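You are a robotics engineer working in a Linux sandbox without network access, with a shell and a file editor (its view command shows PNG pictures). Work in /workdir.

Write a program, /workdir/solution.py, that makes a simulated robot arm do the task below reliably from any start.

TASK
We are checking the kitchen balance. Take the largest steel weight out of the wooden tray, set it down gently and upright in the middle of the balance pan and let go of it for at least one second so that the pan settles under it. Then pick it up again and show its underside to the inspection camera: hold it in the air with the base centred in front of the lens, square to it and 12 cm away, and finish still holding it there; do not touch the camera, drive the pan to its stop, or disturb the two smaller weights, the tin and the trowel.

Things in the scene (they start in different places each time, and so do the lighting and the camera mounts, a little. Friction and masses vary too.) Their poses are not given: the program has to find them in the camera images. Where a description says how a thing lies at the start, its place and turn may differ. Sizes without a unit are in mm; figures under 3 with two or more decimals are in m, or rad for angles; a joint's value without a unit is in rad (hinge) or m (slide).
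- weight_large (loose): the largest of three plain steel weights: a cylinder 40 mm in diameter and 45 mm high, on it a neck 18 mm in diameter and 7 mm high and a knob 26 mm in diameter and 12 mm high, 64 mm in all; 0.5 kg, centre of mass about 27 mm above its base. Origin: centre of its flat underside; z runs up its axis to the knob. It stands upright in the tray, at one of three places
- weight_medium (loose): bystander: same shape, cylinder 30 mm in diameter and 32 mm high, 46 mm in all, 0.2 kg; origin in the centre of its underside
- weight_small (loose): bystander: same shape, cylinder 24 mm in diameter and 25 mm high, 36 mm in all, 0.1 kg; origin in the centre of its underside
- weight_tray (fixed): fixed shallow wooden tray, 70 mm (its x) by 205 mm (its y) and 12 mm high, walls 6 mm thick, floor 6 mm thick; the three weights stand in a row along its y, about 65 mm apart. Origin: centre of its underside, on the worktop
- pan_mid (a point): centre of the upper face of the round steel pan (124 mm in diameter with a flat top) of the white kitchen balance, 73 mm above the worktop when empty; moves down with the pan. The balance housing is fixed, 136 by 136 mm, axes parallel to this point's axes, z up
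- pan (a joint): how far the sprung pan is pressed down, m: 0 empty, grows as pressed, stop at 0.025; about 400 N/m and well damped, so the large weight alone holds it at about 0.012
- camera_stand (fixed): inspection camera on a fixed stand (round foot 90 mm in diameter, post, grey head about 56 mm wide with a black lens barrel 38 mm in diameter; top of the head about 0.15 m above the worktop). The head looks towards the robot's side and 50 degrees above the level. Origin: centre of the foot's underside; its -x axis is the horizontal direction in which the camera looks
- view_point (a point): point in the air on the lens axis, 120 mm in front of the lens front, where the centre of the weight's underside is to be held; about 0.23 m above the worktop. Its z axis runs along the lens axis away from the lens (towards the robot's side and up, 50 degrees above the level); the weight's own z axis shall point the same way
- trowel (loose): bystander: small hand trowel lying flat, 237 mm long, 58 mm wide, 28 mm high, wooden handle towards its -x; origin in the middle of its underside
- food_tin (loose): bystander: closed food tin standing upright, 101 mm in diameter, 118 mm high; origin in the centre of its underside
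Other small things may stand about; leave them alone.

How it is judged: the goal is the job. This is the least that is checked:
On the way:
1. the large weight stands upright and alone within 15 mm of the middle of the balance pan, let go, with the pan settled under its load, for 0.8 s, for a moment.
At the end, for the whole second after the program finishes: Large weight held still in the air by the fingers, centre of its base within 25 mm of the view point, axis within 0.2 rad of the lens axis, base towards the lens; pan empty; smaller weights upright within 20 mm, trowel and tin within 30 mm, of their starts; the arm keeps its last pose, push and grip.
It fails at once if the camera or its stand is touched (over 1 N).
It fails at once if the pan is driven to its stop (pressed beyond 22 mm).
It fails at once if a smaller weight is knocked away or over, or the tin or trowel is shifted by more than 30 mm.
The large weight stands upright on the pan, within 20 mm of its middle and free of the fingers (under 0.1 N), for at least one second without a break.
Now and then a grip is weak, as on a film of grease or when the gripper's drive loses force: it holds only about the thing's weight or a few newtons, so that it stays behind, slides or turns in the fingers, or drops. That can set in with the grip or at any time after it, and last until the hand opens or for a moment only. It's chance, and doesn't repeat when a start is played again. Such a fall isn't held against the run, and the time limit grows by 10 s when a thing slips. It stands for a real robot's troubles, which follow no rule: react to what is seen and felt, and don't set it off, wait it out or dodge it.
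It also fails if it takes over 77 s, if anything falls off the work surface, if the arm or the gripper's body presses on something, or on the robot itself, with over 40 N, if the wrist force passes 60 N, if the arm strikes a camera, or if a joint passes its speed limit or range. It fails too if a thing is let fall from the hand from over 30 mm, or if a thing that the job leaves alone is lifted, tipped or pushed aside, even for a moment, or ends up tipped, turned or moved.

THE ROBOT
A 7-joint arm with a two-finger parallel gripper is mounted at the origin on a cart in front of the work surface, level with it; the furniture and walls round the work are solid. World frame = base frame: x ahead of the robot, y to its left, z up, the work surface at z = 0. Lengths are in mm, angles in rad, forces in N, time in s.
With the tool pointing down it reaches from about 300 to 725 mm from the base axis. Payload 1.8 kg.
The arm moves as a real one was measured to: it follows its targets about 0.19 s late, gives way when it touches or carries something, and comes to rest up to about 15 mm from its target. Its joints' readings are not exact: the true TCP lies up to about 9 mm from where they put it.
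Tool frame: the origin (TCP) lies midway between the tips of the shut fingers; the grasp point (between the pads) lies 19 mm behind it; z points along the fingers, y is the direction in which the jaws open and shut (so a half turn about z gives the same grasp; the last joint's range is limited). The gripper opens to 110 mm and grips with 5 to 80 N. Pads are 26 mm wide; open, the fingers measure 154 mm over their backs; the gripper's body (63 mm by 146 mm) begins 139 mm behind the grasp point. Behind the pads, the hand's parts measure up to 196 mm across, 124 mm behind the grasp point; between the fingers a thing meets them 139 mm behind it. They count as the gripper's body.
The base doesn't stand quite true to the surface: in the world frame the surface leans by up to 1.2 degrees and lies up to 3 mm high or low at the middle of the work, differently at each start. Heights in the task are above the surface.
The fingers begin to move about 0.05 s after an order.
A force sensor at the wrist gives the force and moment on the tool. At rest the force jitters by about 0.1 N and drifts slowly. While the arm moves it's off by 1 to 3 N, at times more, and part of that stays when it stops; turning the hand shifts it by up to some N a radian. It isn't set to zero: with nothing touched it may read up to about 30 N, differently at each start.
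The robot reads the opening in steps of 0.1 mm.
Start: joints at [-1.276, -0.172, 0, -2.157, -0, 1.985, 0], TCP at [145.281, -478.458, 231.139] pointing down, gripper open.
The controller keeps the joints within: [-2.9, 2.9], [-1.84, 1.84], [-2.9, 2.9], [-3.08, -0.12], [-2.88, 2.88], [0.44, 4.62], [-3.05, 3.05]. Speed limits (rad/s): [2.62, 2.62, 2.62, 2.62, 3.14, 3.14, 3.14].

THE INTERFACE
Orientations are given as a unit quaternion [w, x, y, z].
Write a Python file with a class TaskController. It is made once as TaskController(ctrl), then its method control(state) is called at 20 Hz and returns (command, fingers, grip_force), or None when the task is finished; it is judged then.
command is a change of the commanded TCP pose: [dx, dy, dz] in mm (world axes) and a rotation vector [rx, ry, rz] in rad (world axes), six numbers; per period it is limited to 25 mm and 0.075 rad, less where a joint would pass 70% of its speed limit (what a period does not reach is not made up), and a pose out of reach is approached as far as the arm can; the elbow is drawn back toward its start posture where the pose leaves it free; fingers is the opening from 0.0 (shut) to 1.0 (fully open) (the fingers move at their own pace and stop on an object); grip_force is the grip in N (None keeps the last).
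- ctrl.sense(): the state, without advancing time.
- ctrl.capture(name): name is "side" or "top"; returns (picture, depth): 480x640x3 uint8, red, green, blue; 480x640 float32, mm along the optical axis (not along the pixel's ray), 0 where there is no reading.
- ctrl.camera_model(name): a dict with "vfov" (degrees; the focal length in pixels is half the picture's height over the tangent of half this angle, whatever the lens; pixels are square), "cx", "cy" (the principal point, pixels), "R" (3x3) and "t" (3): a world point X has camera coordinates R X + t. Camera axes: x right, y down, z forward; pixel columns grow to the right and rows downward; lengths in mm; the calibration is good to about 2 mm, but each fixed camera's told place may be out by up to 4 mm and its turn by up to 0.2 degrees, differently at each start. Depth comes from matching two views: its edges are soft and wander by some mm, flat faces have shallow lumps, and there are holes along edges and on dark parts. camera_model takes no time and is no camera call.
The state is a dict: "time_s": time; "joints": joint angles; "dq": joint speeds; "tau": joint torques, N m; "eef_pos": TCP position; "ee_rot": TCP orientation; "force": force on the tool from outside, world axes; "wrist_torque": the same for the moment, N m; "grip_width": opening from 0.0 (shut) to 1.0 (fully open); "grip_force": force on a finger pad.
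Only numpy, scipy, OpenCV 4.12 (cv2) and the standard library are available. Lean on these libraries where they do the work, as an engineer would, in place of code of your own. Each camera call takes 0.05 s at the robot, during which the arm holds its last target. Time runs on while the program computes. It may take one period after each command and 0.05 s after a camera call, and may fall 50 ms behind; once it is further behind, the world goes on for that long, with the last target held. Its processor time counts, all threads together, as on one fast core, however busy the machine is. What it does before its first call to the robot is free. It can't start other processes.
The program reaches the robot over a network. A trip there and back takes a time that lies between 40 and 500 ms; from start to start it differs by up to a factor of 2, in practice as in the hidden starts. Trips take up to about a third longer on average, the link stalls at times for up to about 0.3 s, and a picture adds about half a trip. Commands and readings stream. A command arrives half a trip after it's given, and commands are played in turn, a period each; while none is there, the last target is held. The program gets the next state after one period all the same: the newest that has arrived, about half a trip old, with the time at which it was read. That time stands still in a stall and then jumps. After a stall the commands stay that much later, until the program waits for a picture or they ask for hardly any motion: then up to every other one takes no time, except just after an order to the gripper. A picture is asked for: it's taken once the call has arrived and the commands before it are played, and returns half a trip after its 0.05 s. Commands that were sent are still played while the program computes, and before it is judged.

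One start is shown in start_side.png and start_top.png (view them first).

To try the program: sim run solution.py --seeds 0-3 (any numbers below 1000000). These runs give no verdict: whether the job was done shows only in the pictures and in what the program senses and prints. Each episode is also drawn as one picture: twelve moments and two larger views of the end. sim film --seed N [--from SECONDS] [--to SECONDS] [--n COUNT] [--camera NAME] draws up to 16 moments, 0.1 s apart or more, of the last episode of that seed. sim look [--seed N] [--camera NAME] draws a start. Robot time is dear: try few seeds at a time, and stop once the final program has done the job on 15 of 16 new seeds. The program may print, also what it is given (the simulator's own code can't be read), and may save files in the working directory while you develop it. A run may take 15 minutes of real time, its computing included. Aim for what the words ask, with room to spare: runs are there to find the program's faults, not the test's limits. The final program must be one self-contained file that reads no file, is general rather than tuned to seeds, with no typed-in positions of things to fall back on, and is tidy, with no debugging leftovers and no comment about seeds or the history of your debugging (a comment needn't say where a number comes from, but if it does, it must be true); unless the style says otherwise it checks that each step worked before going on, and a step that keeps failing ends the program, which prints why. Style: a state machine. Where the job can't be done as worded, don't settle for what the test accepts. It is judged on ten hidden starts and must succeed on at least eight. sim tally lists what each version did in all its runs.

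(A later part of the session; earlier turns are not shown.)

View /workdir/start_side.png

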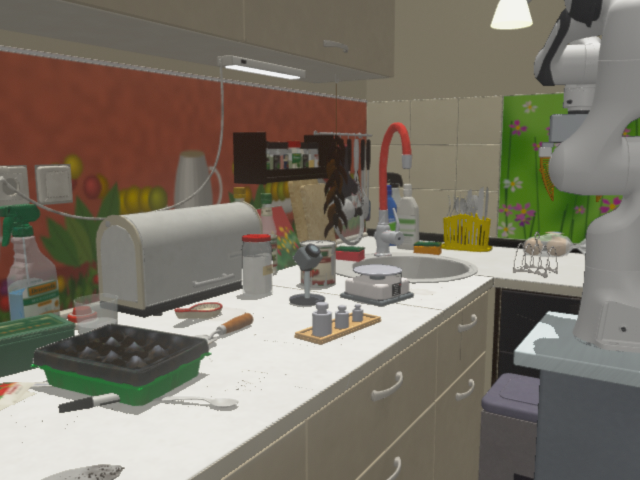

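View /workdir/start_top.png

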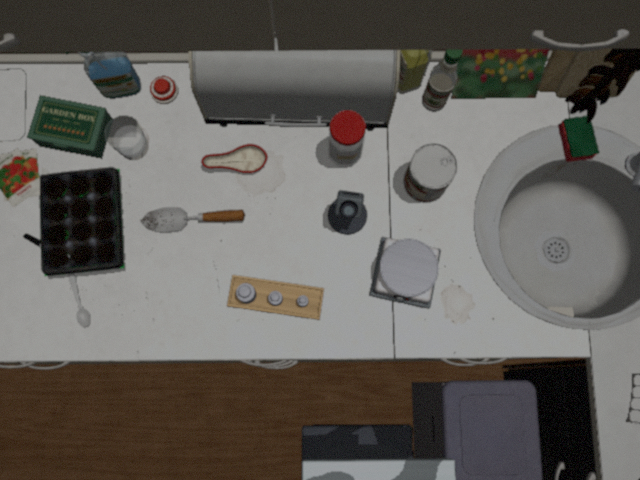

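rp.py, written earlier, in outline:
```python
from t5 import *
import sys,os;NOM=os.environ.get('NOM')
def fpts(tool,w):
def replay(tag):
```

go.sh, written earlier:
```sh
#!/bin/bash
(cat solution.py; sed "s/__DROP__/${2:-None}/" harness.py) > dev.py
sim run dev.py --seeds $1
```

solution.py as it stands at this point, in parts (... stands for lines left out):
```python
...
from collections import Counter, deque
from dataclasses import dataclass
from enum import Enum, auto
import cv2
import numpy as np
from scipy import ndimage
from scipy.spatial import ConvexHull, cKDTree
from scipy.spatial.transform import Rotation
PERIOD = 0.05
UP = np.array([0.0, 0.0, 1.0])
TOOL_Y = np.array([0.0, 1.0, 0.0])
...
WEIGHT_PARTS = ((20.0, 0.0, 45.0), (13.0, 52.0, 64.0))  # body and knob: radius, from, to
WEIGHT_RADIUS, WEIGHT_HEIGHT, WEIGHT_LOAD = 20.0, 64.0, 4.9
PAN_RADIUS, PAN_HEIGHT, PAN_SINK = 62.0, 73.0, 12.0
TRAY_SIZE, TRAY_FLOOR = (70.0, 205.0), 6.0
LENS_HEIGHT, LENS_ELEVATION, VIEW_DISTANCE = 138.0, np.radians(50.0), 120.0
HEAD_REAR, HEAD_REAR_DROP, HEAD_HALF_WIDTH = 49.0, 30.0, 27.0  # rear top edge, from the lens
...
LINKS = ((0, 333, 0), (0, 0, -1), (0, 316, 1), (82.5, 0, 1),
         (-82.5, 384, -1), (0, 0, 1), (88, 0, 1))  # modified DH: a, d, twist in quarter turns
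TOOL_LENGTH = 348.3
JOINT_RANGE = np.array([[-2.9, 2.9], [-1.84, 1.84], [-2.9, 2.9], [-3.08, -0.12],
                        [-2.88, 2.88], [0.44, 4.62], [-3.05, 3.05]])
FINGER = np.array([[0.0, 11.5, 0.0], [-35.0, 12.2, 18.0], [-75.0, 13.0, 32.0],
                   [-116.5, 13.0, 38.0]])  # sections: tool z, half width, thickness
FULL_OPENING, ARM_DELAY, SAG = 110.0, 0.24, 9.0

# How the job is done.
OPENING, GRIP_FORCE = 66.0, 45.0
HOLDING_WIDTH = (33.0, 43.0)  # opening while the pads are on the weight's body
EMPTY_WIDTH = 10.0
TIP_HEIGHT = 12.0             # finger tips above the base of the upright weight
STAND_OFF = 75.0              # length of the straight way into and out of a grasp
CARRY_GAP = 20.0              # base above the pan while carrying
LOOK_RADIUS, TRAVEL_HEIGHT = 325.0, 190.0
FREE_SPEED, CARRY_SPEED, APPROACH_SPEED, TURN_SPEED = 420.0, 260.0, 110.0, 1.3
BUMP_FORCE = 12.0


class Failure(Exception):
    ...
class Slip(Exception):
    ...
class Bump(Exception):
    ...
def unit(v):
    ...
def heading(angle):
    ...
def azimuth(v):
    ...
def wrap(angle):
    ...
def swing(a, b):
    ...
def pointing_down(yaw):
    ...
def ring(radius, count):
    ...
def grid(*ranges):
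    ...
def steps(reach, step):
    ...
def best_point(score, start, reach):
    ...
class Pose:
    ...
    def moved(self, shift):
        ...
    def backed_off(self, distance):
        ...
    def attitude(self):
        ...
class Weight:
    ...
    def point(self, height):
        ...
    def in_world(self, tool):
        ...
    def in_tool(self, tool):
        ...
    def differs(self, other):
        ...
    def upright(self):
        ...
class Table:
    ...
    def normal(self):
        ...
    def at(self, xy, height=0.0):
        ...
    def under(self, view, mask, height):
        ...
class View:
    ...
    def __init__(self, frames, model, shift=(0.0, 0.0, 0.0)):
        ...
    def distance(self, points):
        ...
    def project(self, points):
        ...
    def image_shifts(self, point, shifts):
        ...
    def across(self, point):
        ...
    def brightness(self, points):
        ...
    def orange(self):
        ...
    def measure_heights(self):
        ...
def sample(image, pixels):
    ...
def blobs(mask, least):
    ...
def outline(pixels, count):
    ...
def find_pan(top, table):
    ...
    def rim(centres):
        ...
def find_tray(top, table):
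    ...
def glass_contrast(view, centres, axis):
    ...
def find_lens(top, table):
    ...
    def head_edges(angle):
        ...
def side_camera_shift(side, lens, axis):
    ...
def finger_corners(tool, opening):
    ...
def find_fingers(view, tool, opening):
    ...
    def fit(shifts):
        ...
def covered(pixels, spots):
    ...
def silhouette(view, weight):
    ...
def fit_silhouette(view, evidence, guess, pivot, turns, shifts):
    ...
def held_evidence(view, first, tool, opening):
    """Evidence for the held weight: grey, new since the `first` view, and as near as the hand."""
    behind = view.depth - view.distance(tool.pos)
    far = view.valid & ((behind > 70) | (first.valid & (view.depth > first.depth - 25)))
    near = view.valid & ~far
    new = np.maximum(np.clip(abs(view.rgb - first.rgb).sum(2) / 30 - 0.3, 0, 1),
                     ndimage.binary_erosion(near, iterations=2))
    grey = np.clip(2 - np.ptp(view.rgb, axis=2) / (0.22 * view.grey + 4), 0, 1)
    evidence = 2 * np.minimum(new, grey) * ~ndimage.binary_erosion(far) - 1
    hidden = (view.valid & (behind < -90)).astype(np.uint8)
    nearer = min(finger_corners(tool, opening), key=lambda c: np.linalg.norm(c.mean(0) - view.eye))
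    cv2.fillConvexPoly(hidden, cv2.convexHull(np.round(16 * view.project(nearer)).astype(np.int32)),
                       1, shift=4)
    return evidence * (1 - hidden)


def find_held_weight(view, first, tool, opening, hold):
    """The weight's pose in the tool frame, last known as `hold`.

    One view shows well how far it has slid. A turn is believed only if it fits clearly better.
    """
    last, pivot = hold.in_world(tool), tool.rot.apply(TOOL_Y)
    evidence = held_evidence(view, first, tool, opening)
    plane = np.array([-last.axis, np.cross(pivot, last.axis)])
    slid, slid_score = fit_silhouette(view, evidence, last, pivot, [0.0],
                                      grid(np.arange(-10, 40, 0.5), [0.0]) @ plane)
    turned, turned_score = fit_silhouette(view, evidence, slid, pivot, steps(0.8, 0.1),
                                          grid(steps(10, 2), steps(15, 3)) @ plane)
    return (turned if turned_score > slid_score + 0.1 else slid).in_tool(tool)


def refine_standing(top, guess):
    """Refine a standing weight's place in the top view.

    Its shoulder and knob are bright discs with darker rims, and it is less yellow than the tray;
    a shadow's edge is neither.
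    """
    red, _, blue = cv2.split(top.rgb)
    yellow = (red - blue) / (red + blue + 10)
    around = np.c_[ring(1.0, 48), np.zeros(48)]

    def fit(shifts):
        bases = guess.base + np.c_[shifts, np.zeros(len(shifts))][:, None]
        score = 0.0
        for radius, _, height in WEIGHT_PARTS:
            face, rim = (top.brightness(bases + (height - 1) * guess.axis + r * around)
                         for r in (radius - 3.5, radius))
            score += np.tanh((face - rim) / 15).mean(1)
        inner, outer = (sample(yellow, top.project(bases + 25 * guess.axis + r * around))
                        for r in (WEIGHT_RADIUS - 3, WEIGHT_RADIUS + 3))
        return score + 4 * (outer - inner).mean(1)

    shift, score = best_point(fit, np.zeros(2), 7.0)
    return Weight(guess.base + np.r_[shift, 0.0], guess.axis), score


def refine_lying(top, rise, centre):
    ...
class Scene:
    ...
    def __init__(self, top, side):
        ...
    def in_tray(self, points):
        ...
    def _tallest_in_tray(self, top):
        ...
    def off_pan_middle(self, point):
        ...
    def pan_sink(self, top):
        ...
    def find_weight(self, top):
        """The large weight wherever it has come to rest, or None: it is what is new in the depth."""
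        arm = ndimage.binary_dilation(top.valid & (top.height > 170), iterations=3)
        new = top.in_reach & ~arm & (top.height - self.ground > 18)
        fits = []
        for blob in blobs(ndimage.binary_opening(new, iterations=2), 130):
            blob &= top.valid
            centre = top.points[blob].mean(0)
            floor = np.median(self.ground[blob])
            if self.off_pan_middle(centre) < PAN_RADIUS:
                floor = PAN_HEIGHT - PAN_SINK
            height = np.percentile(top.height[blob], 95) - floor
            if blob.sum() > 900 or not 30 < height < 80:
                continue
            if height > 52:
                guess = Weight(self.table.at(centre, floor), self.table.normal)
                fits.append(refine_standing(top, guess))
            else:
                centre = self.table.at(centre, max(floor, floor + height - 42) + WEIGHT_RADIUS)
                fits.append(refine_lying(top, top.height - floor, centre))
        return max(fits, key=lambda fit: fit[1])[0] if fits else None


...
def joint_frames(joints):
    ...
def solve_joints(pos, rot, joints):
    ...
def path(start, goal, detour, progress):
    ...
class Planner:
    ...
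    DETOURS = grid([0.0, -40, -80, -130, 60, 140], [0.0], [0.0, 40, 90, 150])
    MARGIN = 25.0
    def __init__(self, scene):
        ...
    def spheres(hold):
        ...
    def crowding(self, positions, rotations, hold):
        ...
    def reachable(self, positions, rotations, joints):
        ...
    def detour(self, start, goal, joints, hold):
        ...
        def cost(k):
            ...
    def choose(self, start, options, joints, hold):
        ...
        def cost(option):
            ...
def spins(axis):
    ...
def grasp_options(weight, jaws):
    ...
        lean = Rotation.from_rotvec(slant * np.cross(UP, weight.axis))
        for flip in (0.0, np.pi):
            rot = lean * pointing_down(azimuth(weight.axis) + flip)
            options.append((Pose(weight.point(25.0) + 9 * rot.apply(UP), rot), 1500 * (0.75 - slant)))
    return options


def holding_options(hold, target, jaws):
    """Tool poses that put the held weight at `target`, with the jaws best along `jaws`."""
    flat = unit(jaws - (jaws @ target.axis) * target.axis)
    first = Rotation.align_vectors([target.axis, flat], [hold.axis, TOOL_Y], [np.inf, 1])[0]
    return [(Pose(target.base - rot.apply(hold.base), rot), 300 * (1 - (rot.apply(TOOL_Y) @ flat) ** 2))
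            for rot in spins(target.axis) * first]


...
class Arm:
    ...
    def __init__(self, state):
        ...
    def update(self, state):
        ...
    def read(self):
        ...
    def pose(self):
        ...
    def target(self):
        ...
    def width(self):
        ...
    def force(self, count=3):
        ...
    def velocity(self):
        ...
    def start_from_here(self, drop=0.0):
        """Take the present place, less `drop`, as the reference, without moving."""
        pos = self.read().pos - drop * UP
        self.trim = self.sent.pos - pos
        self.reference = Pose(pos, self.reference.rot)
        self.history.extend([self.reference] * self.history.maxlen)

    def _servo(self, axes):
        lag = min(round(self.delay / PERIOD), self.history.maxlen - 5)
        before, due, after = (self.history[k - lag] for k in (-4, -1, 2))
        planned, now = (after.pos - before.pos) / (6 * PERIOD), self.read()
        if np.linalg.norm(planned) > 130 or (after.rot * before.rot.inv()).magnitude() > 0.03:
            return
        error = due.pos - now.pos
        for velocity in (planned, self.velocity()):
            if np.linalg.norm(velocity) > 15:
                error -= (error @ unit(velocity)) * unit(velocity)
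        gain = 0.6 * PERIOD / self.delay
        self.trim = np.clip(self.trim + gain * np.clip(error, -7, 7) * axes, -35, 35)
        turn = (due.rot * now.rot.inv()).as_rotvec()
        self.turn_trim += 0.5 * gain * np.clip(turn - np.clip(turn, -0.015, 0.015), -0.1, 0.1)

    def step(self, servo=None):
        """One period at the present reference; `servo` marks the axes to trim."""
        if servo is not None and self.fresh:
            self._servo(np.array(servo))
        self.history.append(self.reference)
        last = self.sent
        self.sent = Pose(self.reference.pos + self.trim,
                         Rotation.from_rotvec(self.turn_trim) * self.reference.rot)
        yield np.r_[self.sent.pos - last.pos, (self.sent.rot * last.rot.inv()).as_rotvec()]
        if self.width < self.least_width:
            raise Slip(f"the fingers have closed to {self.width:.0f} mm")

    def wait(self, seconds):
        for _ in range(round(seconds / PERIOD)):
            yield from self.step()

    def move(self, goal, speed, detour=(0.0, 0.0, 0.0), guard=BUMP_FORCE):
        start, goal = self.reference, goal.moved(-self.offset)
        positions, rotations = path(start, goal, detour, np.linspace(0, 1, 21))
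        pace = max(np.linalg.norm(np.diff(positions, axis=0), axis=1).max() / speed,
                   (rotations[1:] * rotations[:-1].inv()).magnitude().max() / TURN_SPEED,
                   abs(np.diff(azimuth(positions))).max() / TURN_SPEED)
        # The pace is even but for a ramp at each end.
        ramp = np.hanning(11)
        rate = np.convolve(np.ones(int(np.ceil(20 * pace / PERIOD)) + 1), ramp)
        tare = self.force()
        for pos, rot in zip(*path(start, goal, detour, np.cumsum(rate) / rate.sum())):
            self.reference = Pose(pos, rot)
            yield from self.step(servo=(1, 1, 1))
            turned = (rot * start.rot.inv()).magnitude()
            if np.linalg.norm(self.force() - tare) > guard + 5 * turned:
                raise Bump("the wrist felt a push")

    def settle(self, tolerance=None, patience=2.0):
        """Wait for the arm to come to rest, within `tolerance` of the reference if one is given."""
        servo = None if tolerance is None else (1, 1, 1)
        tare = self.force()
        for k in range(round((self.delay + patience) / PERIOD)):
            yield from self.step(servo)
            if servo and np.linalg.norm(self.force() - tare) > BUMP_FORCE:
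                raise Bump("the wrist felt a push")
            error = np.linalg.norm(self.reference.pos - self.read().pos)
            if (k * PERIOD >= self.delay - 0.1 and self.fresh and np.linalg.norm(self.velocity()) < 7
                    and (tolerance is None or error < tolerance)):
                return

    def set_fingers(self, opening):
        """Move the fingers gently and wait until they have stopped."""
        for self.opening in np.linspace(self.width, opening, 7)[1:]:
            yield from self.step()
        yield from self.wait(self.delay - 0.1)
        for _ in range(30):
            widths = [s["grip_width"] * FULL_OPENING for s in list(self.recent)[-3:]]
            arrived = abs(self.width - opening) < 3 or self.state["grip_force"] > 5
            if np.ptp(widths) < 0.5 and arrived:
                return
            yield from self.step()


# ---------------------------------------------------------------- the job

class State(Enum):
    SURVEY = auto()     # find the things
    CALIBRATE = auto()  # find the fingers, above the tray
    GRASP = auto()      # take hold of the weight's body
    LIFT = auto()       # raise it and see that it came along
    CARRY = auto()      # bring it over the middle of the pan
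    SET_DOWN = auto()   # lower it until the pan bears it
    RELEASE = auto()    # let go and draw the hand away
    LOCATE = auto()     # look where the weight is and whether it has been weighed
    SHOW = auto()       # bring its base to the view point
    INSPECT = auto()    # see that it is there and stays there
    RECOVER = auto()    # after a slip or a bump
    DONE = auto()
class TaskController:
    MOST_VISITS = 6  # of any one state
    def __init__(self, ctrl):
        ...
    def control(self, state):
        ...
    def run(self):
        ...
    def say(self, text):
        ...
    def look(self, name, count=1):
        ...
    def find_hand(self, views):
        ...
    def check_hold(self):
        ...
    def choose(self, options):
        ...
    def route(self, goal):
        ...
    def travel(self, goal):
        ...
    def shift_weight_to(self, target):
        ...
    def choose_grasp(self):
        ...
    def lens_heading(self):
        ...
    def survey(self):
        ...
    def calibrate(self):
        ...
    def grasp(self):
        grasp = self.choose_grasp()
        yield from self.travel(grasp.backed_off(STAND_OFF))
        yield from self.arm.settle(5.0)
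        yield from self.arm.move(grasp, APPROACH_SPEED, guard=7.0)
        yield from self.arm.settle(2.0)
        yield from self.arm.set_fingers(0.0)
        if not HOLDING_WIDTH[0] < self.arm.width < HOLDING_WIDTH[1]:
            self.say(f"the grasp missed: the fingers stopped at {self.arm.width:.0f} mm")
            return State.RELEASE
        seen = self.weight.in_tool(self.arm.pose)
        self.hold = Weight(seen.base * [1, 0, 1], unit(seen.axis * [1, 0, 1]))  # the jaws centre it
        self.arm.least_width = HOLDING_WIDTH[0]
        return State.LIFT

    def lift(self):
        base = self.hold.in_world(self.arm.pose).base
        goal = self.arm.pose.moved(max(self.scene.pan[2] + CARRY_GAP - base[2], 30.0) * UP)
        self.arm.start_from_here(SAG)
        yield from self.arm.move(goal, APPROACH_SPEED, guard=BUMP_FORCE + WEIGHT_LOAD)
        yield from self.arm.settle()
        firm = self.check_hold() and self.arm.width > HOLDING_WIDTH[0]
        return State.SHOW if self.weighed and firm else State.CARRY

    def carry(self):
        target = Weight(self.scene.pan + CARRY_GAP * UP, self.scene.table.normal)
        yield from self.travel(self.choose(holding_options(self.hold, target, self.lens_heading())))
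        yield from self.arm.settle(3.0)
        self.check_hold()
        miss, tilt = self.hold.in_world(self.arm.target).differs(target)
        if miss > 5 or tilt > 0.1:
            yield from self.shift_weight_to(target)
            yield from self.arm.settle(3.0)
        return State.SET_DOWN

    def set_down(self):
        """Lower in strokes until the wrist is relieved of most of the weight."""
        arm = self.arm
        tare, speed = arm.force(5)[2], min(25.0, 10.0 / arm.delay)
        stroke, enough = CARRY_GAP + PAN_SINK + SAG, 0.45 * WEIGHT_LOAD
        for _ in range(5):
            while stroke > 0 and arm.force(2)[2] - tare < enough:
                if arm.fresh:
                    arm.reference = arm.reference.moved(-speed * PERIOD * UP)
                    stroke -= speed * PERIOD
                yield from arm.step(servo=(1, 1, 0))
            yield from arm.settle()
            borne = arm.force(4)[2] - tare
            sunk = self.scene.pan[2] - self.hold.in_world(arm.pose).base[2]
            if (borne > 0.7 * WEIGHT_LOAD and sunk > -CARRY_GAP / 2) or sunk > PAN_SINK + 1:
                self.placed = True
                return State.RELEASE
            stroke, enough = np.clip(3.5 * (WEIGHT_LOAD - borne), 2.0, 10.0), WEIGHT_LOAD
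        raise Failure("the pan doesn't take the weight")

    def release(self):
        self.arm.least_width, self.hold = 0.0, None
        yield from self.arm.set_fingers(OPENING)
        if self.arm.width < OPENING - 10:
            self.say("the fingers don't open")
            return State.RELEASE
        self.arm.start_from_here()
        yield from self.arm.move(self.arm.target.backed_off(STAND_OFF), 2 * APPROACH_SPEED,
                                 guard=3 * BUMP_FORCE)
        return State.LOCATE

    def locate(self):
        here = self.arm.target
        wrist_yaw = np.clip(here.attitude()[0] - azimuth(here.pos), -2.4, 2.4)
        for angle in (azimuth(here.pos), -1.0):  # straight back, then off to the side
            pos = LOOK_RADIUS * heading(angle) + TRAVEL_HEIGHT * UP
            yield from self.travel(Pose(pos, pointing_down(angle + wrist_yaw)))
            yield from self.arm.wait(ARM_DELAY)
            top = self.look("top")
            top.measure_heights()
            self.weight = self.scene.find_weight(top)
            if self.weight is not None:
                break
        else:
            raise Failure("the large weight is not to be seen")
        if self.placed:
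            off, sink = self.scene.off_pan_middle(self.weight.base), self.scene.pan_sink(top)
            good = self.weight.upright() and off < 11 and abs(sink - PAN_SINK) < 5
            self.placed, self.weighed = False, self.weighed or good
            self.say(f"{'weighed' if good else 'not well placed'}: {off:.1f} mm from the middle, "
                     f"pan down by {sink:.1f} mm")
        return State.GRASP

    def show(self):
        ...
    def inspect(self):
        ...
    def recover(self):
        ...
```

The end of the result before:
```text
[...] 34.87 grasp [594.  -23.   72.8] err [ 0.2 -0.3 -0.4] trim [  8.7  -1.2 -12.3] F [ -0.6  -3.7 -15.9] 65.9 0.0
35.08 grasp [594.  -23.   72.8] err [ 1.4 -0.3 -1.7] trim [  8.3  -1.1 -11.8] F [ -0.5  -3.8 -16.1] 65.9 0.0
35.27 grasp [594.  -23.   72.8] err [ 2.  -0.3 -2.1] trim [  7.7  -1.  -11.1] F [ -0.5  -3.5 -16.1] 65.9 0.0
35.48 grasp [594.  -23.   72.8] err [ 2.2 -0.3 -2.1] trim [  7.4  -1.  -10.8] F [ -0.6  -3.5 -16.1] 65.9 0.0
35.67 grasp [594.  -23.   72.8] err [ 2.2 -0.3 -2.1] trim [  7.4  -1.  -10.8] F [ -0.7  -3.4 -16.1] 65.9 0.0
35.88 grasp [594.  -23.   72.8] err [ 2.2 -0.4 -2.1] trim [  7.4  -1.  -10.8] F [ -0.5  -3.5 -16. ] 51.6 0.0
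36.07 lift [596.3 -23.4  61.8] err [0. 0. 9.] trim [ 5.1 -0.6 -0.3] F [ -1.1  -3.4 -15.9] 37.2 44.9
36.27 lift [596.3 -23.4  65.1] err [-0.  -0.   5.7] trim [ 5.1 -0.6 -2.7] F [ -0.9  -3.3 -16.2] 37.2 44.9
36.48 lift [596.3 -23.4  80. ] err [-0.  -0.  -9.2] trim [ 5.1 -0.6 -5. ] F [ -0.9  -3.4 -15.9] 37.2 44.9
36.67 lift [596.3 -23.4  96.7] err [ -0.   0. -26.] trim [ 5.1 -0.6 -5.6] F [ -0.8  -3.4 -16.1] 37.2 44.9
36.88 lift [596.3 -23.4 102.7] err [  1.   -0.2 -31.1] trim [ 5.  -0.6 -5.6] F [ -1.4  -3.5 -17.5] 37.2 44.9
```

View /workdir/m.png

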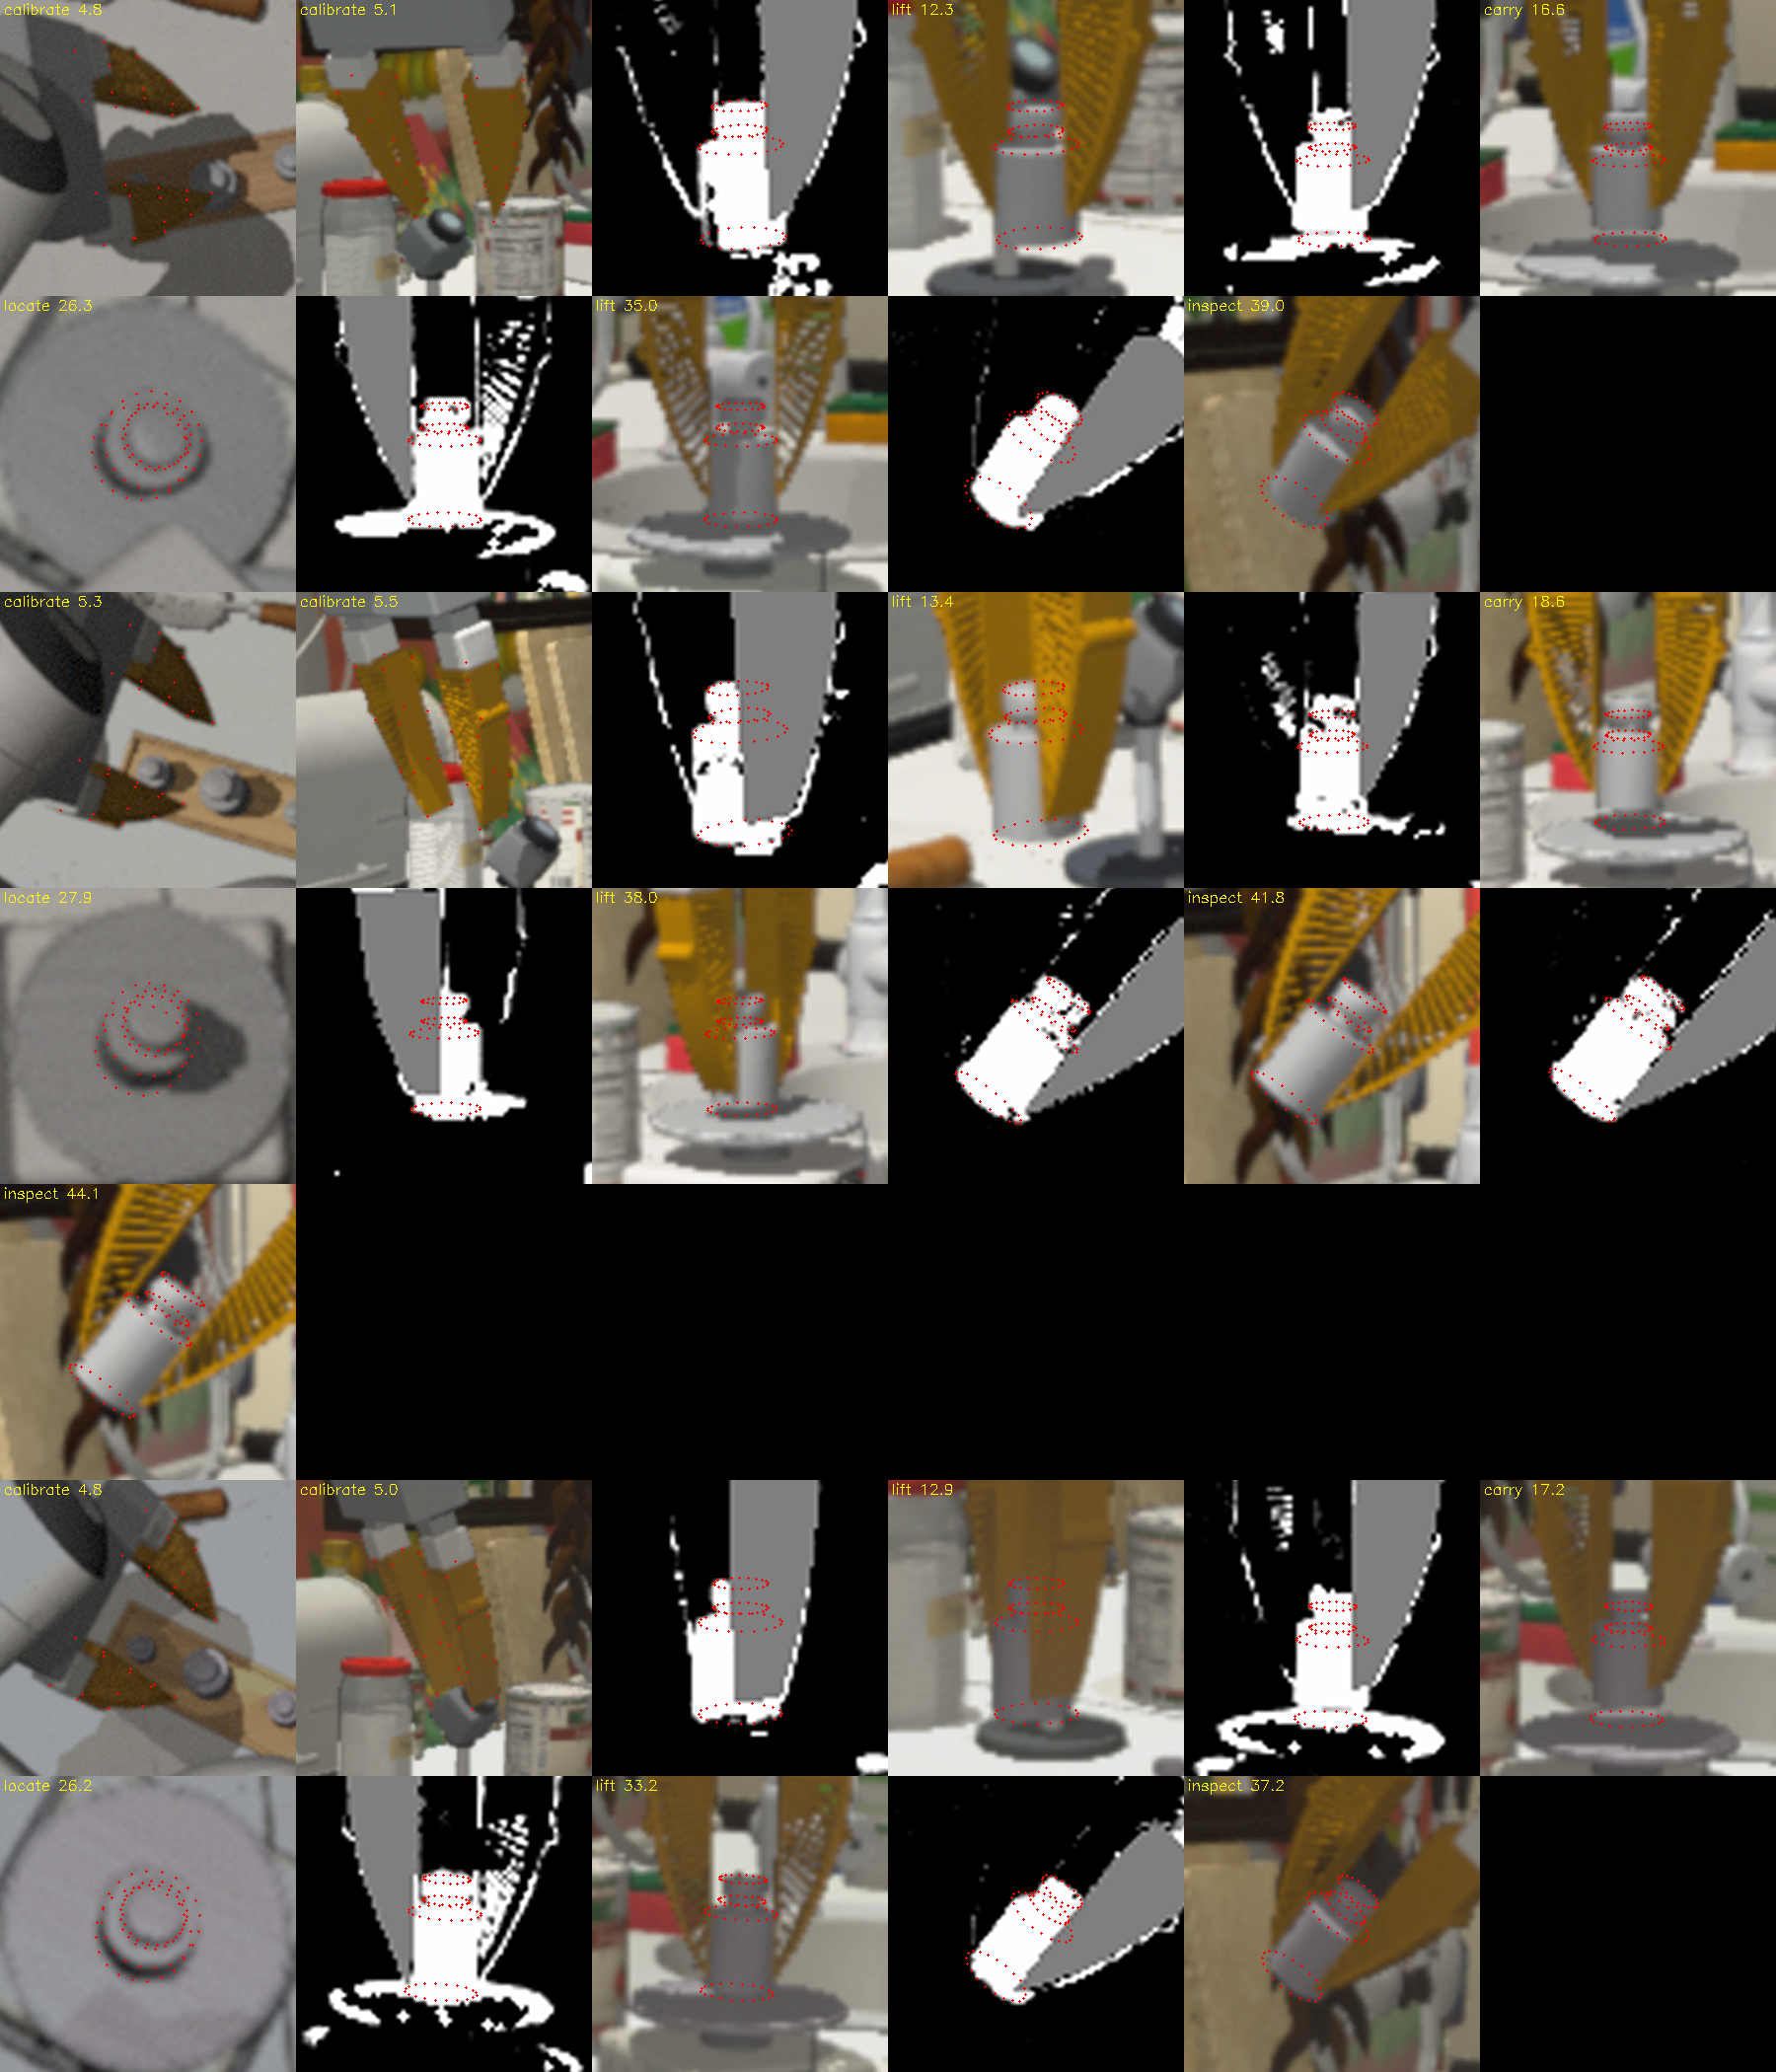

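```bash
cd /workdir; cat > fr.py <<'E'
from solution import *
import pickle,glob
np.set_printoptions(suppress=True,precision=4,linewidth=170)
def jac(q):
    f=joint_frames(q);a,o=f[:,:3,2],f[:,:3,3];t=o[-1]+TOOL_LENGTH*a[-1]
    return np.cross(a,t-o).T,a.T
AA=[];BB=[]
for fn in sorted(glob.glob('logs/r*.pk')):
    log,_=pickle.load(open(fn,'rb'))
    if len(log)<400: continue
    q=np.array([l[1]['joints'] for l in log]);p=np.array([l[1]['eef_pos'] for l in log]);t=np.array([l[1]['time_s'] for l in log]);sent=np.array([l[3] for l in log])
    hold=np.array([l[1]['grip_force']>20 and l[0] in('carry','show','inspect') for l in log]);skip=np.array([l[0] in('set_down','lift','release') for l in log])
    s=np.zeros(7);A=[];B=[];anchor=q[0].copy()
    for k in range(12,len(log)-3):
        dt=t[k+2]-t[k-2]
        d=q[k]-anchor;m=abs(d)>0.002;s[m]=np.sign(d[m]);anchor[m]=q[k][m]
        if dt<0.15 or dt>.25 or skip[k]: continue
        dq=(q[k+2]-q[k-2])/dt;J,_=jac(q[k]);v=J@dq
        if np.linalg.norm(v)>150 or np.linalg.norm(v)<8: continue
        mv=abs(dq)>0.008
        if not(mv[1] and mv[3]): continue
        P=np.eye(3)-np.outer(v,v)/(v@v)
        A.append(P@np.c_[J*np.where(mv,np.sign(dq),.5*s),J*(J[2]*4.9/1000*hold[k]),J*dq]);B.append(P@(sent[k-8]-p[k]))
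    A=np.vstack(A);B=np.concatenate(B);AA.append(A);BB.append(B)
def fit(A,B):
    w=np.ones(len(B))
    for _ in range(8):
        x=np.linalg.solve((A.T*w)@A+1e4*np.eye(A.shape[1]),(A.T*w)@B);r=B-A@x;w=1/(1+(r/3)**2)
    print(len(B),np.percentile(abs(B),[50,90]),np.percentile(abs(r),[50,90]),x[:7],x[7:14],x[14:],sep='\n  ')
for A,B in zip(AA,BB):fit(A,B)
fit(np.vstack(AA),np.concatenate(BB))
E
python3 fr.py
```

```text
348
  [2.2762 8.1124]
  [1.0076 4.2195]
  [ 0.0019  0.0049 -0.0006  0.0012  0.0232  0.016  -0.    ]
  [ 0.      0.0103 -0.0223 -0.0042 -0.0001 -0.0009  0.    ]
  [-0.0465  0.0205  0.0011  0.0427 -0.0001 -0.0178 -0.    ]
369
  [2.385  7.5795]
  [0.8957 4.9642]
  [0.0047 0.009  0.0005 0.0015 0.0069 0.0145 0.    ]
  [ 0.      0.0081  0.0448 -0.0076  0.0039  0.0134  0.    ]
  [-0.0217  0.0065 -0.0216  0.0374 -0.003   0.0025  0.    ]
273
  [1.8055 9.4047]
  [0.8636 4.8799]
  [-0.0003  0.0044 -0.0026 -0.0003  0.0172  0.0072  0.    ]
  [ 0.      0.0109  0.0382 -0.0015  0.0011 -0.0079  0.    ]
  [-0.0033 -0.0001  0.0063  0.0233 -0.0177 -0.0086  0.    ]
441
  [2.116  7.2516]
  [1.2575 5.8328]
  [-0.0084  0.005  -0.0091  0.0011  0.0112  0.0049  0.    ]
  [ 0.     -0.0016 -0.019   0.006  -0.0067 -0.0026 -0.    ]
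  [-0.0182 -0.0002 -0.0277  0.0276 -0.0058  0.0243  0.    ]
285
  [2.9395 8.831 ]
  [1.1752 4.76  ]
  [-0.0007  0.0023 -0.0019  0.0039  0.0202  0.0148  0.    ]
  [ 0.      0.0089 -0.0345 -0.0057  0.0019  0.0328 -0.    ]
  [-0.0185  0.019   0.0011  0.0378 -0.0362 -0.0031 -0.    ]
1716
  [2.2841 8.1678]
  [1.3554 6.0591]
  [ 0.0014  0.0037 -0.0004  0.0003  0.0166  0.0118  0.    ]
  [ 0.      0.0062  0.0293 -0.0018  0.0095  0.0031  0.    ]
  [-0.0295  0.0303 -0.0188  0.0509 -0.0333  0.0005  0.    ]
```

```bash
cd /workdir; python3 - <<'E'
s=open('solution.py').read()
def rep(a,b):
    global s
    assert s.count(a)==1,(s.count(a),a)
    s=s.replace(a,b)
def between(a,b,new):
    global s
    i=s.index(a);j=s.index(b,i) if b else len(s)
    s=s[:i]+new+s[j:]
rep('''    hidden = (view.valid & (behind < -90)).astype(np.uint8)
''','''    # Shadows make things close behind look new, so there only the depth can speak for the weight.
    close_behind = ndimage.binary_dilation(
        first.valid & (first.depth < view.distance(tool.pos) + 130), iterations=4)
    evidence[close_behind & (evidence > 0) & ~(view.valid & (abs(behind + 15) < 45) & near)] = 0
    hidden = (view.valid & (behind < -90)).astype(np.uint8)
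''')
between('    def _servo','    def set_fingers','''    def _servo(self, axes):
        """Integrate the error along `axes`, a projection matrix."""
        now = self.read()
        due = self.history[-min(round(self.delay / PERIOD), self.history.maxlen)]
        error = axes @ (due.pos - now.pos)
        velocity = axes @ self.velocity()
        if np.linalg.norm(velocity) > 25:  # it is still on its way
            error -= (error @ unit(velocity)) * unit(velocity)
        gain = 0.6 * PERIOD / self.delay
        self.trim = np.clip(self.trim + gain * np.clip(error, -9, 9), -30, 30)
        turn = (due.rot * now.rot.inv()).as_rotvec()
        self.turn_trim += 0.5 * gain * np.clip(turn - np.clip(turn, -0.035, 0.035), -0.1, 0.1)

    def step(self, servo=None):
        """One period at the present reference, trimming along the axes `servo` if given."""
        if servo is not None and self.fresh:
            self._servo(servo)
        self.history.append(self.reference)
        last = self.sent
        self.sent = Pose(self.reference.pos + self.trim,
                         Rotation.from_rotvec(self.turn_trim) * self.reference.rot)
        yield np.r_[self.sent.pos - last.pos, (self.sent.rot * last.rot.inv()).as_rotvec()]
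        if self.width < self.least_width:
            raise Slip(f"the fingers have closed to {self.width:.0f} mm")

    def wait(self, seconds):
        for _ in range(round(seconds / PERIOD)):
            yield from self.step()

    def guard(self, tare, limit):
        if np.linalg.norm(self.force() - tare) > limit:
            raise Bump("the wrist felt a push")

    def move(self, goal, speed, detour=(0.0, 0.0, 0.0), limit=BUMP_FORCE):
        """Go to `goal` at an even pace, with a ramp at each end."""
        start, goal = self.reference, goal.moved(-self.offset)
        positions, rotations = path(start, goal, detour, np.linspace(0, 1, 21))
        lengths = np.linalg.norm(np.diff(positions, axis=0), axis=1)
        pace = max(lengths.max() / speed,
                   (rotations[1:] * rotations[:-1].inv()).magnitude().max() / TURN_SPEED,
                   abs(np.diff(azimuth(positions))).max() / TURN_SPEED)
        rate = np.convolve(np.ones(int(np.ceil(20 * pace / PERIOD)) + 1), np.hanning(11))
        tare, rest_trim = self.force(), SAG * UP * (self.least_width > 0)
        for pos, rot in zip(*path(start, goal, detour, np.cumsum(rate) / rate.sum())):
            # What friction needed at one place is of no use at the next.
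            fading = min(1.0, np.linalg.norm(pos - self.reference.pos) / 60)
            self.trim = self.trim + fading * (rest_trim - self.trim)
            self.reference = Pose(pos, rot)
            yield from self.step()
            self.guard(tare, limit + 5 * (rot * start.rot.inv()).magnitude())

    def advance(self, direction, distance, speed, stop):
        """Go straight on for `distance` or until `stop()`, slowly while the hand is off the line.

        The joints' friction stays the same while they keep moving, so the trim can take it out.
        """
        sideways = np.eye(3) - np.outer(direction, direction)
        while distance > 0 and not stop():
            off = np.linalg.norm(sideways @ (self.reference.pos - self.read().pos))
            pace = speed * np.interp(off, [2.5, 7.0], [1.0, 0.3]) * np.interp(distance, [0, 15], [0.4, 1])
            stride = min(distance, pace * PERIOD) if self.fresh else 0.0
            self.reference, distance = self.reference.moved(stride * direction), distance - stride
            yield from self.step(sideways)

    def settle(self, tolerance=None, axes=np.eye(3)):
        """Wait for the arm to rest, trimmed to within `tolerance` along `axes` if one is given."""
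        tare = self.force()
        for k in range(round((self.delay + 2.0) / PERIOD)):
            arrived = k * PERIOD >= self.delay - 0.1
            close = tolerance is None or np.linalg.norm(
                axes @ (self.reference.pos - self.read().pos)) < tolerance
            if arrived and close and self.fresh and np.linalg.norm(self.velocity()) < 8:
                return
            yield from self.step(axes if arrived and not close else None)
            if tolerance is not None:
                self.guard(tare, BUMP_FORCE)

''')
rep('''        yield from self.travel(grasp.backed_off(STAND_OFF))
        yield from self.arm.settle(5.0)
        yield from self.arm.move(grasp, APPROACH_SPEED, guard=7.0)
        yield from self.arm.settle(2.0)
''','''        yield from self.travel(grasp.backed_off(WAY_IN))
        yield from self.arm.wait(self.arm.delay)
        tare = self.arm.force(5)
        yield from self.arm.advance(grasp.rot.apply(UP), WAY_IN, 75.0,
                                    stop=lambda: self.arm.guard(tare, 7.0))
        yield from self.arm.settle(3.0)
''')
rep("guard=BUMP_FORCE + WEIGHT_LOAD)\n        yield from self.arm.settle()","limit=BUMP_FORCE + WEIGHT_LOAD)\n        yield from self.arm.settle(6.0, VERTICAL)")
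rep('''self.lens_heading())))
        yield from self.arm.settle(3.0)''','''self.lens_heading())))
        yield from self.arm.settle(5.0, VERTICAL)''')
rep('''        if miss > 5 or tilt > 0.1:
            yield from self.shift_weight_to(target)
            yield from self.arm.settle(3.0)
''','''        if miss > 6 or tilt > 0.1:
            yield from self.shift_weight_to(target)
            yield from self.arm.settle(5.0, VERTICAL)
''')
rep('''            while stroke > 0 and arm.force(2)[2] - tare < enough:
                if arm.fresh:
                    arm.reference = arm.reference.moved(-speed * PERIOD * UP)
                    stroke -= speed * PERIOD
                yield from arm.step(servo=(1, 1, 0))
''','''            yield from arm.advance(-UP, stroke, speed, stop=lambda: arm.force(2)[2] - tare > enough)
''')
rep("stroke, enough = CARRY_GAP + PAN_SINK + SAG, 0.45 * WEIGHT_LOAD","stroke, enough = CARRY_GAP + PAN_SINK + 2 * SAG, 0.5 * WEIGHT_LOAD")
rep("min(25.0, 10.0 / arm.delay)","min(28.0, 10.0 / arm.delay)")
rep('''backed_off(STAND_OFF), 2 * APPROACH_SPEED,
                                 guard=3 * BUMP_FORCE)''','''backed_off(WAY_OUT), 2 * APPROACH_SPEED,
                                 limit=3 * BUMP_FORCE)''')
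rep("STAND_OFF = 75.0              # length of the straight way into and out of a grasp","WAY_IN, WAY_OUT = 105.0, 85.0  # straight stretches into and out of a grasp")
rep("CARRY_GAP = 20.0 ","CARRY_GAP = 26.0 ")
rep("OPENING, GRIP_FORCE = 66.0","OPENING, GRIP_FORCE = 72.0")
rep("TOOL_Y = ","VERTICAL = np.outer(UP, UP)\nTOOL_Y = ")
between('''        here = self.arm.target
        wrist_yaw''','''            yield from self.arm.wait(ARM_DELAY)''','''        for margin in (150.0, 330.0):
            yield from self.travel(self.choose(look_options(self.arm.target, self.scene.top_eye, margin)))
''')
rep('''def holding_options''','''def look_options(tool, eye, margin):
    """Poses near the base that keep the wrist `margin` off the line of sight to where `tool` is."""
    wrist_yaw = np.clip(tool.attitude()[0] - azimuth(tool.pos), -2.4, 2.4)
    sight, options = unit(tool.pos * [1, 1, 0] - eye), []
    for angle in np.arange(-1.2, 1.0, 0.1):
        pose = Pose(LOOK_RADIUS * heading(angle) + TRAVEL_HEIGHT * UP, pointing_down(angle + wrist_yaw))
        gap = min(np.linalg.norm(np.cross(pose.backed_off(d).pos - eye, sight)) for d in (300, 500))
        options.append((pose, np.linalg.norm(pose.pos - tool.pos) + 20 * max(0, margin - gap)))
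    return options


def holding_options''')
rep('''            blob &= top.valid
            centre''','''            if np.any(ndimage.binary_dilation(blob, iterations=2) & arm):
                continue
            blob &= top.valid
            centre''')
open('solution.py','w').write(s)
E
NOM=1 python3 rp.py 2735556 7073277 201082 7615645
cat > t7.py <<'E'
from rp import *
for tag in sys.argv[1:]:
    log,pics,sc=replay(tag)
    for p in pics[3:]:
        cur,n,_,_,st,off,hold=p
        if hold is None or n!='side':continue
        v=mk(p,sc);tool=Arm(st).read().moved(off);w=st['grip_width']*110;tool=tool.moved(find_fingers(v,tool,w))
        ev=held_evidence(v,sc.first_side_view,tool,w);out=[]
        for t in(0,-.15,.15,-.3,.3):
            ax=Rotation.from_rotvec([0,t,0]).apply(-UP);hh=Weight(np.array([0,0,-16.])-27*ax,ax)
            last=hh.in_world(tool);pv=tool.rot.apply(TOOL_Y);pl=np.array([-last.axis,np.cross(pv,last.axis)])
            a,sa=fit_silhouette(v,ev,last,pv,[0.],grid(np.arange(-10,40,.5),[0.])@pl)
            c,scc=fit_silhouette(v,ev,a,pv,[0.],grid(steps(4,1),steps(15,1.5))@pl)
            b,sb=fit_silhouette(v,ev,a,pv,steps(.8,.1),grid(steps(6,1),steps(15,1.5))@pl)
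            out.append(f"{scc-sa:.2f}/{sb-scc:.3f}/{b.in_tool(tool).axis[0]:5.2f}")
        print(f"{cur:8}",round(abs(unit(tool.pos-v.eye)@pv),2),*out,sep='  ')
E
python3 t7.py 2735556 7073277 201082 7615645
```

```text
    0.76 0.76 [ 0.  0. 13.] [ 0.  0. -1.] 2735556 lift side [ 0.  0. 13.] [-0.  0. -1.] [ 1.  -0.2  3.1]
    0.78 0.78 [-0. -0. 14.] [ 0.  0. -1.] 2735556 carry side [-0. -0. 14.] [ 0.  0. -1.] [1.2 0.3 1.2]
    0.88 0.92 [-3.  0. 10.] [ 0.1  0.  -1. ] 2735556 lift side [-0.  0. 10.] [ 0. -0. -1.] [ 0.3  0.4 -1.2]
    0.7 0.72 [-3.  0. 10.] [ 0.  0. -1.] 2735556 inspect side [ 0.  0. 10.] [-0.  0. -1.] [-0.3 -0.2 -0. ]
    0.48 0.5 [ 3.  0. 10.] [ 0.  0. -1.] 7073277 lift side [ 0.   0.  10.5] [ 0.  0. -1.] [-0.5 -0.8  1.1]
    0.79 0.8 [ 3. -0.  9.] [ 0. -0. -1.] 7073277 carry side [ 0. -0.  9.] [-0. -0. -1.] [ 3.   2.  -1.9]
    0.6 0.63 [-3. -0. 13.] [ 0. -0. -1.] 7073277 lift side [ 0.  -0.  12.5] [-0. -0. -1.] [-0.3 -0.4  1.2]
    0.85 0.88 [3. 0. 8.] [-0.1  0.  -1. ] 7073277 inspect side [-0.   0.   8.5] [ 0.  0. -1.] [-1.4 -0.6 -1.6]
    0.87 0.9 [ 9. -0.  9.] [-0.1  0.  -1. ] 7073277 inspect side [ 0. -0.  7.] [ 0.  0. -1.] [ 0.3  0.2 -0.4]
    0.43 0.46 [ 3.  0. 12.] [ 0. -0. -1.] 201082 lift side [ 0.  0. 12.] [ 0. -0. -1.] [-0.7 -1.   1.6]
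    0.76 0.77 [-3. -0. 14.] [ 0.1  0.  -1. ] 201082 carry side [ 0. -0. 14.] [-0.  0. -1.] [3.  1.3 0.6]
    0.9 0.94 [ 6. -0.  6.] [ 0.1 -0.  -1. ] 201082 lift side [-0.   0.   8.5] [-0.  0. -1.] [-0.6  0.1 -1.9]
    0.76 0.78 [-3. -0.  9.] [ 0. -0. -1.] 201082 inspect side [ 0.  -0.   9.5] [-0. -0. -1.] [-1.  -0.7  0.8]
    0.6 0.6 [-0.  0. 13.] [ 0. -0. -1.] 7615645 lift side [ 0.   0.  13.5] [ 0.  0. -1.] [ 1.  -0.1  3.1]
    0.77 0.79 [ 3.  0. 18.] [ 0.  0. -1.] 7615645 carry side [ 0.  0. 18.] [-0.  0. -1.] [-1.8 -1.  -1.2]
    0.88 0.89 [-3.  0. 10.] [ 0.1  0.  -1. ] 7615645 lift side [ 0.  -0.  10.5] [-0.  0. -1.] [ 0.6  0.5 -0.4]
    0.81 0.81 [-3.  0. 10.] [ 0.1  0.  -1. ] 7615645 inspect side [-0.  -0.  10.5] [ 0.  0. -1.] [1.8 1.  0.8]
lift      0.4  0.00/0.000/ 0.00  0.00/0.016/ 0.05  0.00/0.058/ 0.05  0.01/0.012/ 0.10  0.00/0.082/ 0.00
carry     0.48  0.00/0.000/ 0.00  0.00/0.010/-0.05  0.01/0.079/-0.05  0.01/0.052/ 0.00  0.01/0.048/ 0.00
lift      0.03  0.00/0.031/ 0.10  0.00/0.000/ 0.15  0.00/0.126/ 0.15  0.00/0.000/ 0.30  0.00/0.029/-0.48
inspect   0.39  0.03/0.000/ 0.00  0.03/0.008/ 0.05  0.02/0.016/ 0.05  0.03/0.044/ 0.10  0.01/0.061/ 0.00
lift      0.8  0.02/0.000/ 0.00  0.00/0.043/-0.05  0.02/0.032/-0.05  0.00/0.081/ 0.00  0.01/0.084/ 0.00
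carry     0.19  0.00/0.000/ 0.00  0.00/0.000/ 0.15  0.01/0.035/-0.43  0.00/0.000/ 0.30  0.00/0.028/-0.39
lift      0.75  0.03/0.000/ 0.00  0.03/0.038/ 0.05  0.01/0.000/-0.15  0.02/0.081/ 0.00  0.00/0.040/-0.10
inspect   0.07  0.00/0.025/-0.10  0.00/0.109/-0.15  0.00/0.000/-0.15  0.00/0.047/-0.20  -0.00/0.000/-0.30
inspect   0.07  0.00/0.019/-0.10  0.00/0.097/-0.15  0.00/0.000/-0.15  0.00/0.057/-0.10  -0.00/0.000/-0.20
lift      0.88  0.04/0.000/ 0.00  0.03/0.025/ 0.05  0.05/0.014/-0.05  0.03/0.067/ 0.00  0.01/0.079/-0.10
carry     0.44  0.00/0.008/ 0.10  0.00/0.006/ 0.05  0.00/0.042/ 0.05  0.00/0.028/ 0.10  0.00/0.062/ 0.10
lift      0.07  0.00/0.029/ 0.10  0.01/0.000/ 0.15  0.00/0.124/ 0.15  0.00/0.002/ 0.30  0.00/0.069/-0.48
inspect   0.33  0.02/0.000/ 0.00  0.03/0.003/ 0.05  0.00/0.018/-0.05  0.02/0.038/ 0.10  0.00/0.094/ 0.00
lift      0.77  0.01/0.000/ 0.00  0.01/0.033/ 0.05  0.02/0.035/ 0.05  0.00/0.077/ 0.00  0.00/0.107/ 0.00
carry     0.52  0.02/0.000/ 0.00  0.01/0.006/ 0.05  0.01/0.067/ 0.05  0.02/0.035/ 0.10  0.01/0.110/ 0.00
lift      0.3  0.00/0.011/ 0.10  0.00/0.000/ 0.15  0.00/0.070/ 0.05  0.00/0.012/ 0.10  0.00/0.091/ 0.10
inspect   0.3  0.00/0.001/ 0.10  0.00/0.000/ 0.15  0.00/0.013/ 0.05  0.00/0.008/ 0.10  0.00/0.064/-0.10
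```

```bash
cd /workdir; cat > ed.py <<'E'
s=open('solution.py').read()
def rep(a,b):
    global s
    assert s.count(a)==1,(s.count(a),a)
    s=s.replace(a,b)
def between(a,b,new):
    global s
    i=s.index(a);j=s.index(b,i) if b else len(s)
    s=s[:i]+new+s[j:]
def save(): open('solution.py','w').write(s)
E
python3 - <<'E'
from ed import *
between('''    One view shows well how far''','def refine_standing','''    One view shows well how far it has slid along its axis. A move across the pads or a turn shows
    only if the camera looks somewhat along the jaws, and is believed only if it fits clearly better.
    """
    last, pivot = hold.in_world(tool), tool.rot.apply(TOOL_Y)
    evidence = held_evidence(view, first, tool, opening)
    plane = np.array([-last.axis, np.cross(pivot, last.axis)])
    best, score = fit_silhouette(view, evidence, last, pivot, [0.0],
                                 grid(np.arange(-10, 40, 0.5), [0.0]) @ plane)
    if abs(unit(tool.pos - view.eye) @ pivot) > 0.25:
        shifts = grid(steps(8, 2), steps(15, 1.5)) @ plane
        shifted, shifted_score = fit_silhouette(view, evidence, best, pivot, [0.0], shifts)
        turned, turned_score = fit_silhouette(view, evidence, best, pivot, steps(0.8, 0.1), shifts)
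        if turned_score > shifted_score + 0.04:
            best = turned
        elif shifted_score > score + 0.08:
            best = shifted
    return best.in_tool(tool)


''')
save()
E
./go.sh 2,5,6,7
```

```text
seed 2: ran (35.45 s, 0.95 s of it while the program computed)
  peaks (forces smoothed over 0.04 s; joint_speed as a share of its limit): {'wrist_N': 6.11, 'joint_speed': 0.54}
  printed:
       hold lift [-0.1  0.  12.6] [-0.03 -0.   -1.  ] off [-4.4  1.9 -0. ]
       hold carry [-0.2  0.   8.1] [-0.03 -0.   -1.  ] off [-1.1  4.  -1.9]
     22.2 s  weighed: 8.3 mm from the middle, pan down by 11.3 mm
       hold lift [ 0.1  0.  12.6] [-0.03  0.   -1.  ] off [-1.3  3.6 -0.7]
       hold inspect [ 0.1  0.  11.6] [-0.03 -0.   -1.  ] off [-3.1  2.8 -2. ]
     34.1 s  showing the base: 3.8 mm from the view point, 0.04 rad off the axis
    3061160 delay 0.36 survey@0.0 calibrate@0.8 grasp@5.0 lift@10.2 carry@12.3 set_down@15.7 release@18.6 locate@20.4 grasp@22.2 lift@28.8 show@30.4 inspect@33.6
seed 5: ran (33.25 s, 0.83 s of it while the program computed)
  peaks (forces smoothed over 0.04 s; joint_speed as a share of its limit): {'wrist_N': 5.93, 'joint_speed': 0.45}
  printed:
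       hold lift [ 0.3 -0.  14.8] [ 0.01 -0.   -1.  ] off [-4.6  4.   1. ]
       hold carry [ 0.3 -0.  13.3] [ 0.01  0.   -1.  ] off [-8.3  1.7  1.3]
     21.3 s  weighed: 3.9 mm from the middle, pan down by 11.9 mm
       hold lift [-0.3 -0.  10.8] [-0.01 -0.   -1.  ] off [-8.3  1.6  1.7]
       hold inspect [-0.3  0.   7.3] [-0.01  0.   -1.  ] off [-6.7  3.2 -3. ]
     31.8 s  showing the base: 2.3 mm from the view point, 0.03 rad off the axis
    2673900 delay 0.4 survey@0.0 calibrate@1.0 grasp@4.7 lift@8.9 carry@11.3 set_down@14.9 release@17.8 locate@19.6 grasp@21.3 lift@26.3 show@28.1 inspect@31.5
seed 6: ran (9.16 s, 0.28 s of it while the program computed)
  peaks (forces smoothed over 0.04 s; joint_speed as a share of its limit): {'wrist_N': 2.97, 'joint_speed': 0.56}
  printed:
      7.8 s  giving up in CALIBRATE: the fingers don't show in both cameras
    3544721 delay 0.38 survey@0.0 calibrate@0.9
seed 7: ran (32.26 s, 1.1 s of it while the program computed)
  peaks (forces smoothed over 0.04 s; joint_speed as a share of its limit): {'wrist_N': 5.84, 'joint_speed': 0.48}
  printed:
       hold lift [-0.8  0.   7.1] [-0.01 -0.   -1.  ] off [-3.8  3.6 -1. ]
       hold carry [-0.8  0.   8.1] [-0.01  0.   -1.  ] off [-5.9  2.4 -2.1]
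     20.4 s  weighed: 2.9 mm from the middle, pan down by 12.5 mm
       hold lift [-0.   0.  10.9] [ 0.01 -0.   -1.  ] off [-5.6  2.7 -2.1]
       hold inspect [-0.  -0.   9.4] [ 0.01  0.   -1.  ] off [-2.6  4.6 -3.7]
     30.8 s  showing the base: 3.2 mm from the view point, 0.04 rad off the axis
    3746212 delay 0.38 survey@0.0 calibrate@0.9 grasp@4.5 lift@8.6 carry@10.8 set_down@14.0 release@16.8 locate@18.5 grasp@20.4 lift@25.0 show@26.6 inspect@30.4
seed 2 drawn, picture: /workdir/pics/film_21_2.png
seed 5 drawn, picture: /workdir/pics/film_21_5.png
seed 6 drawn, picture: /workdir/pics/film_21_6.png
seed 7 drawn, picture: /workdir/pics/film_21_7.png
4 run
```

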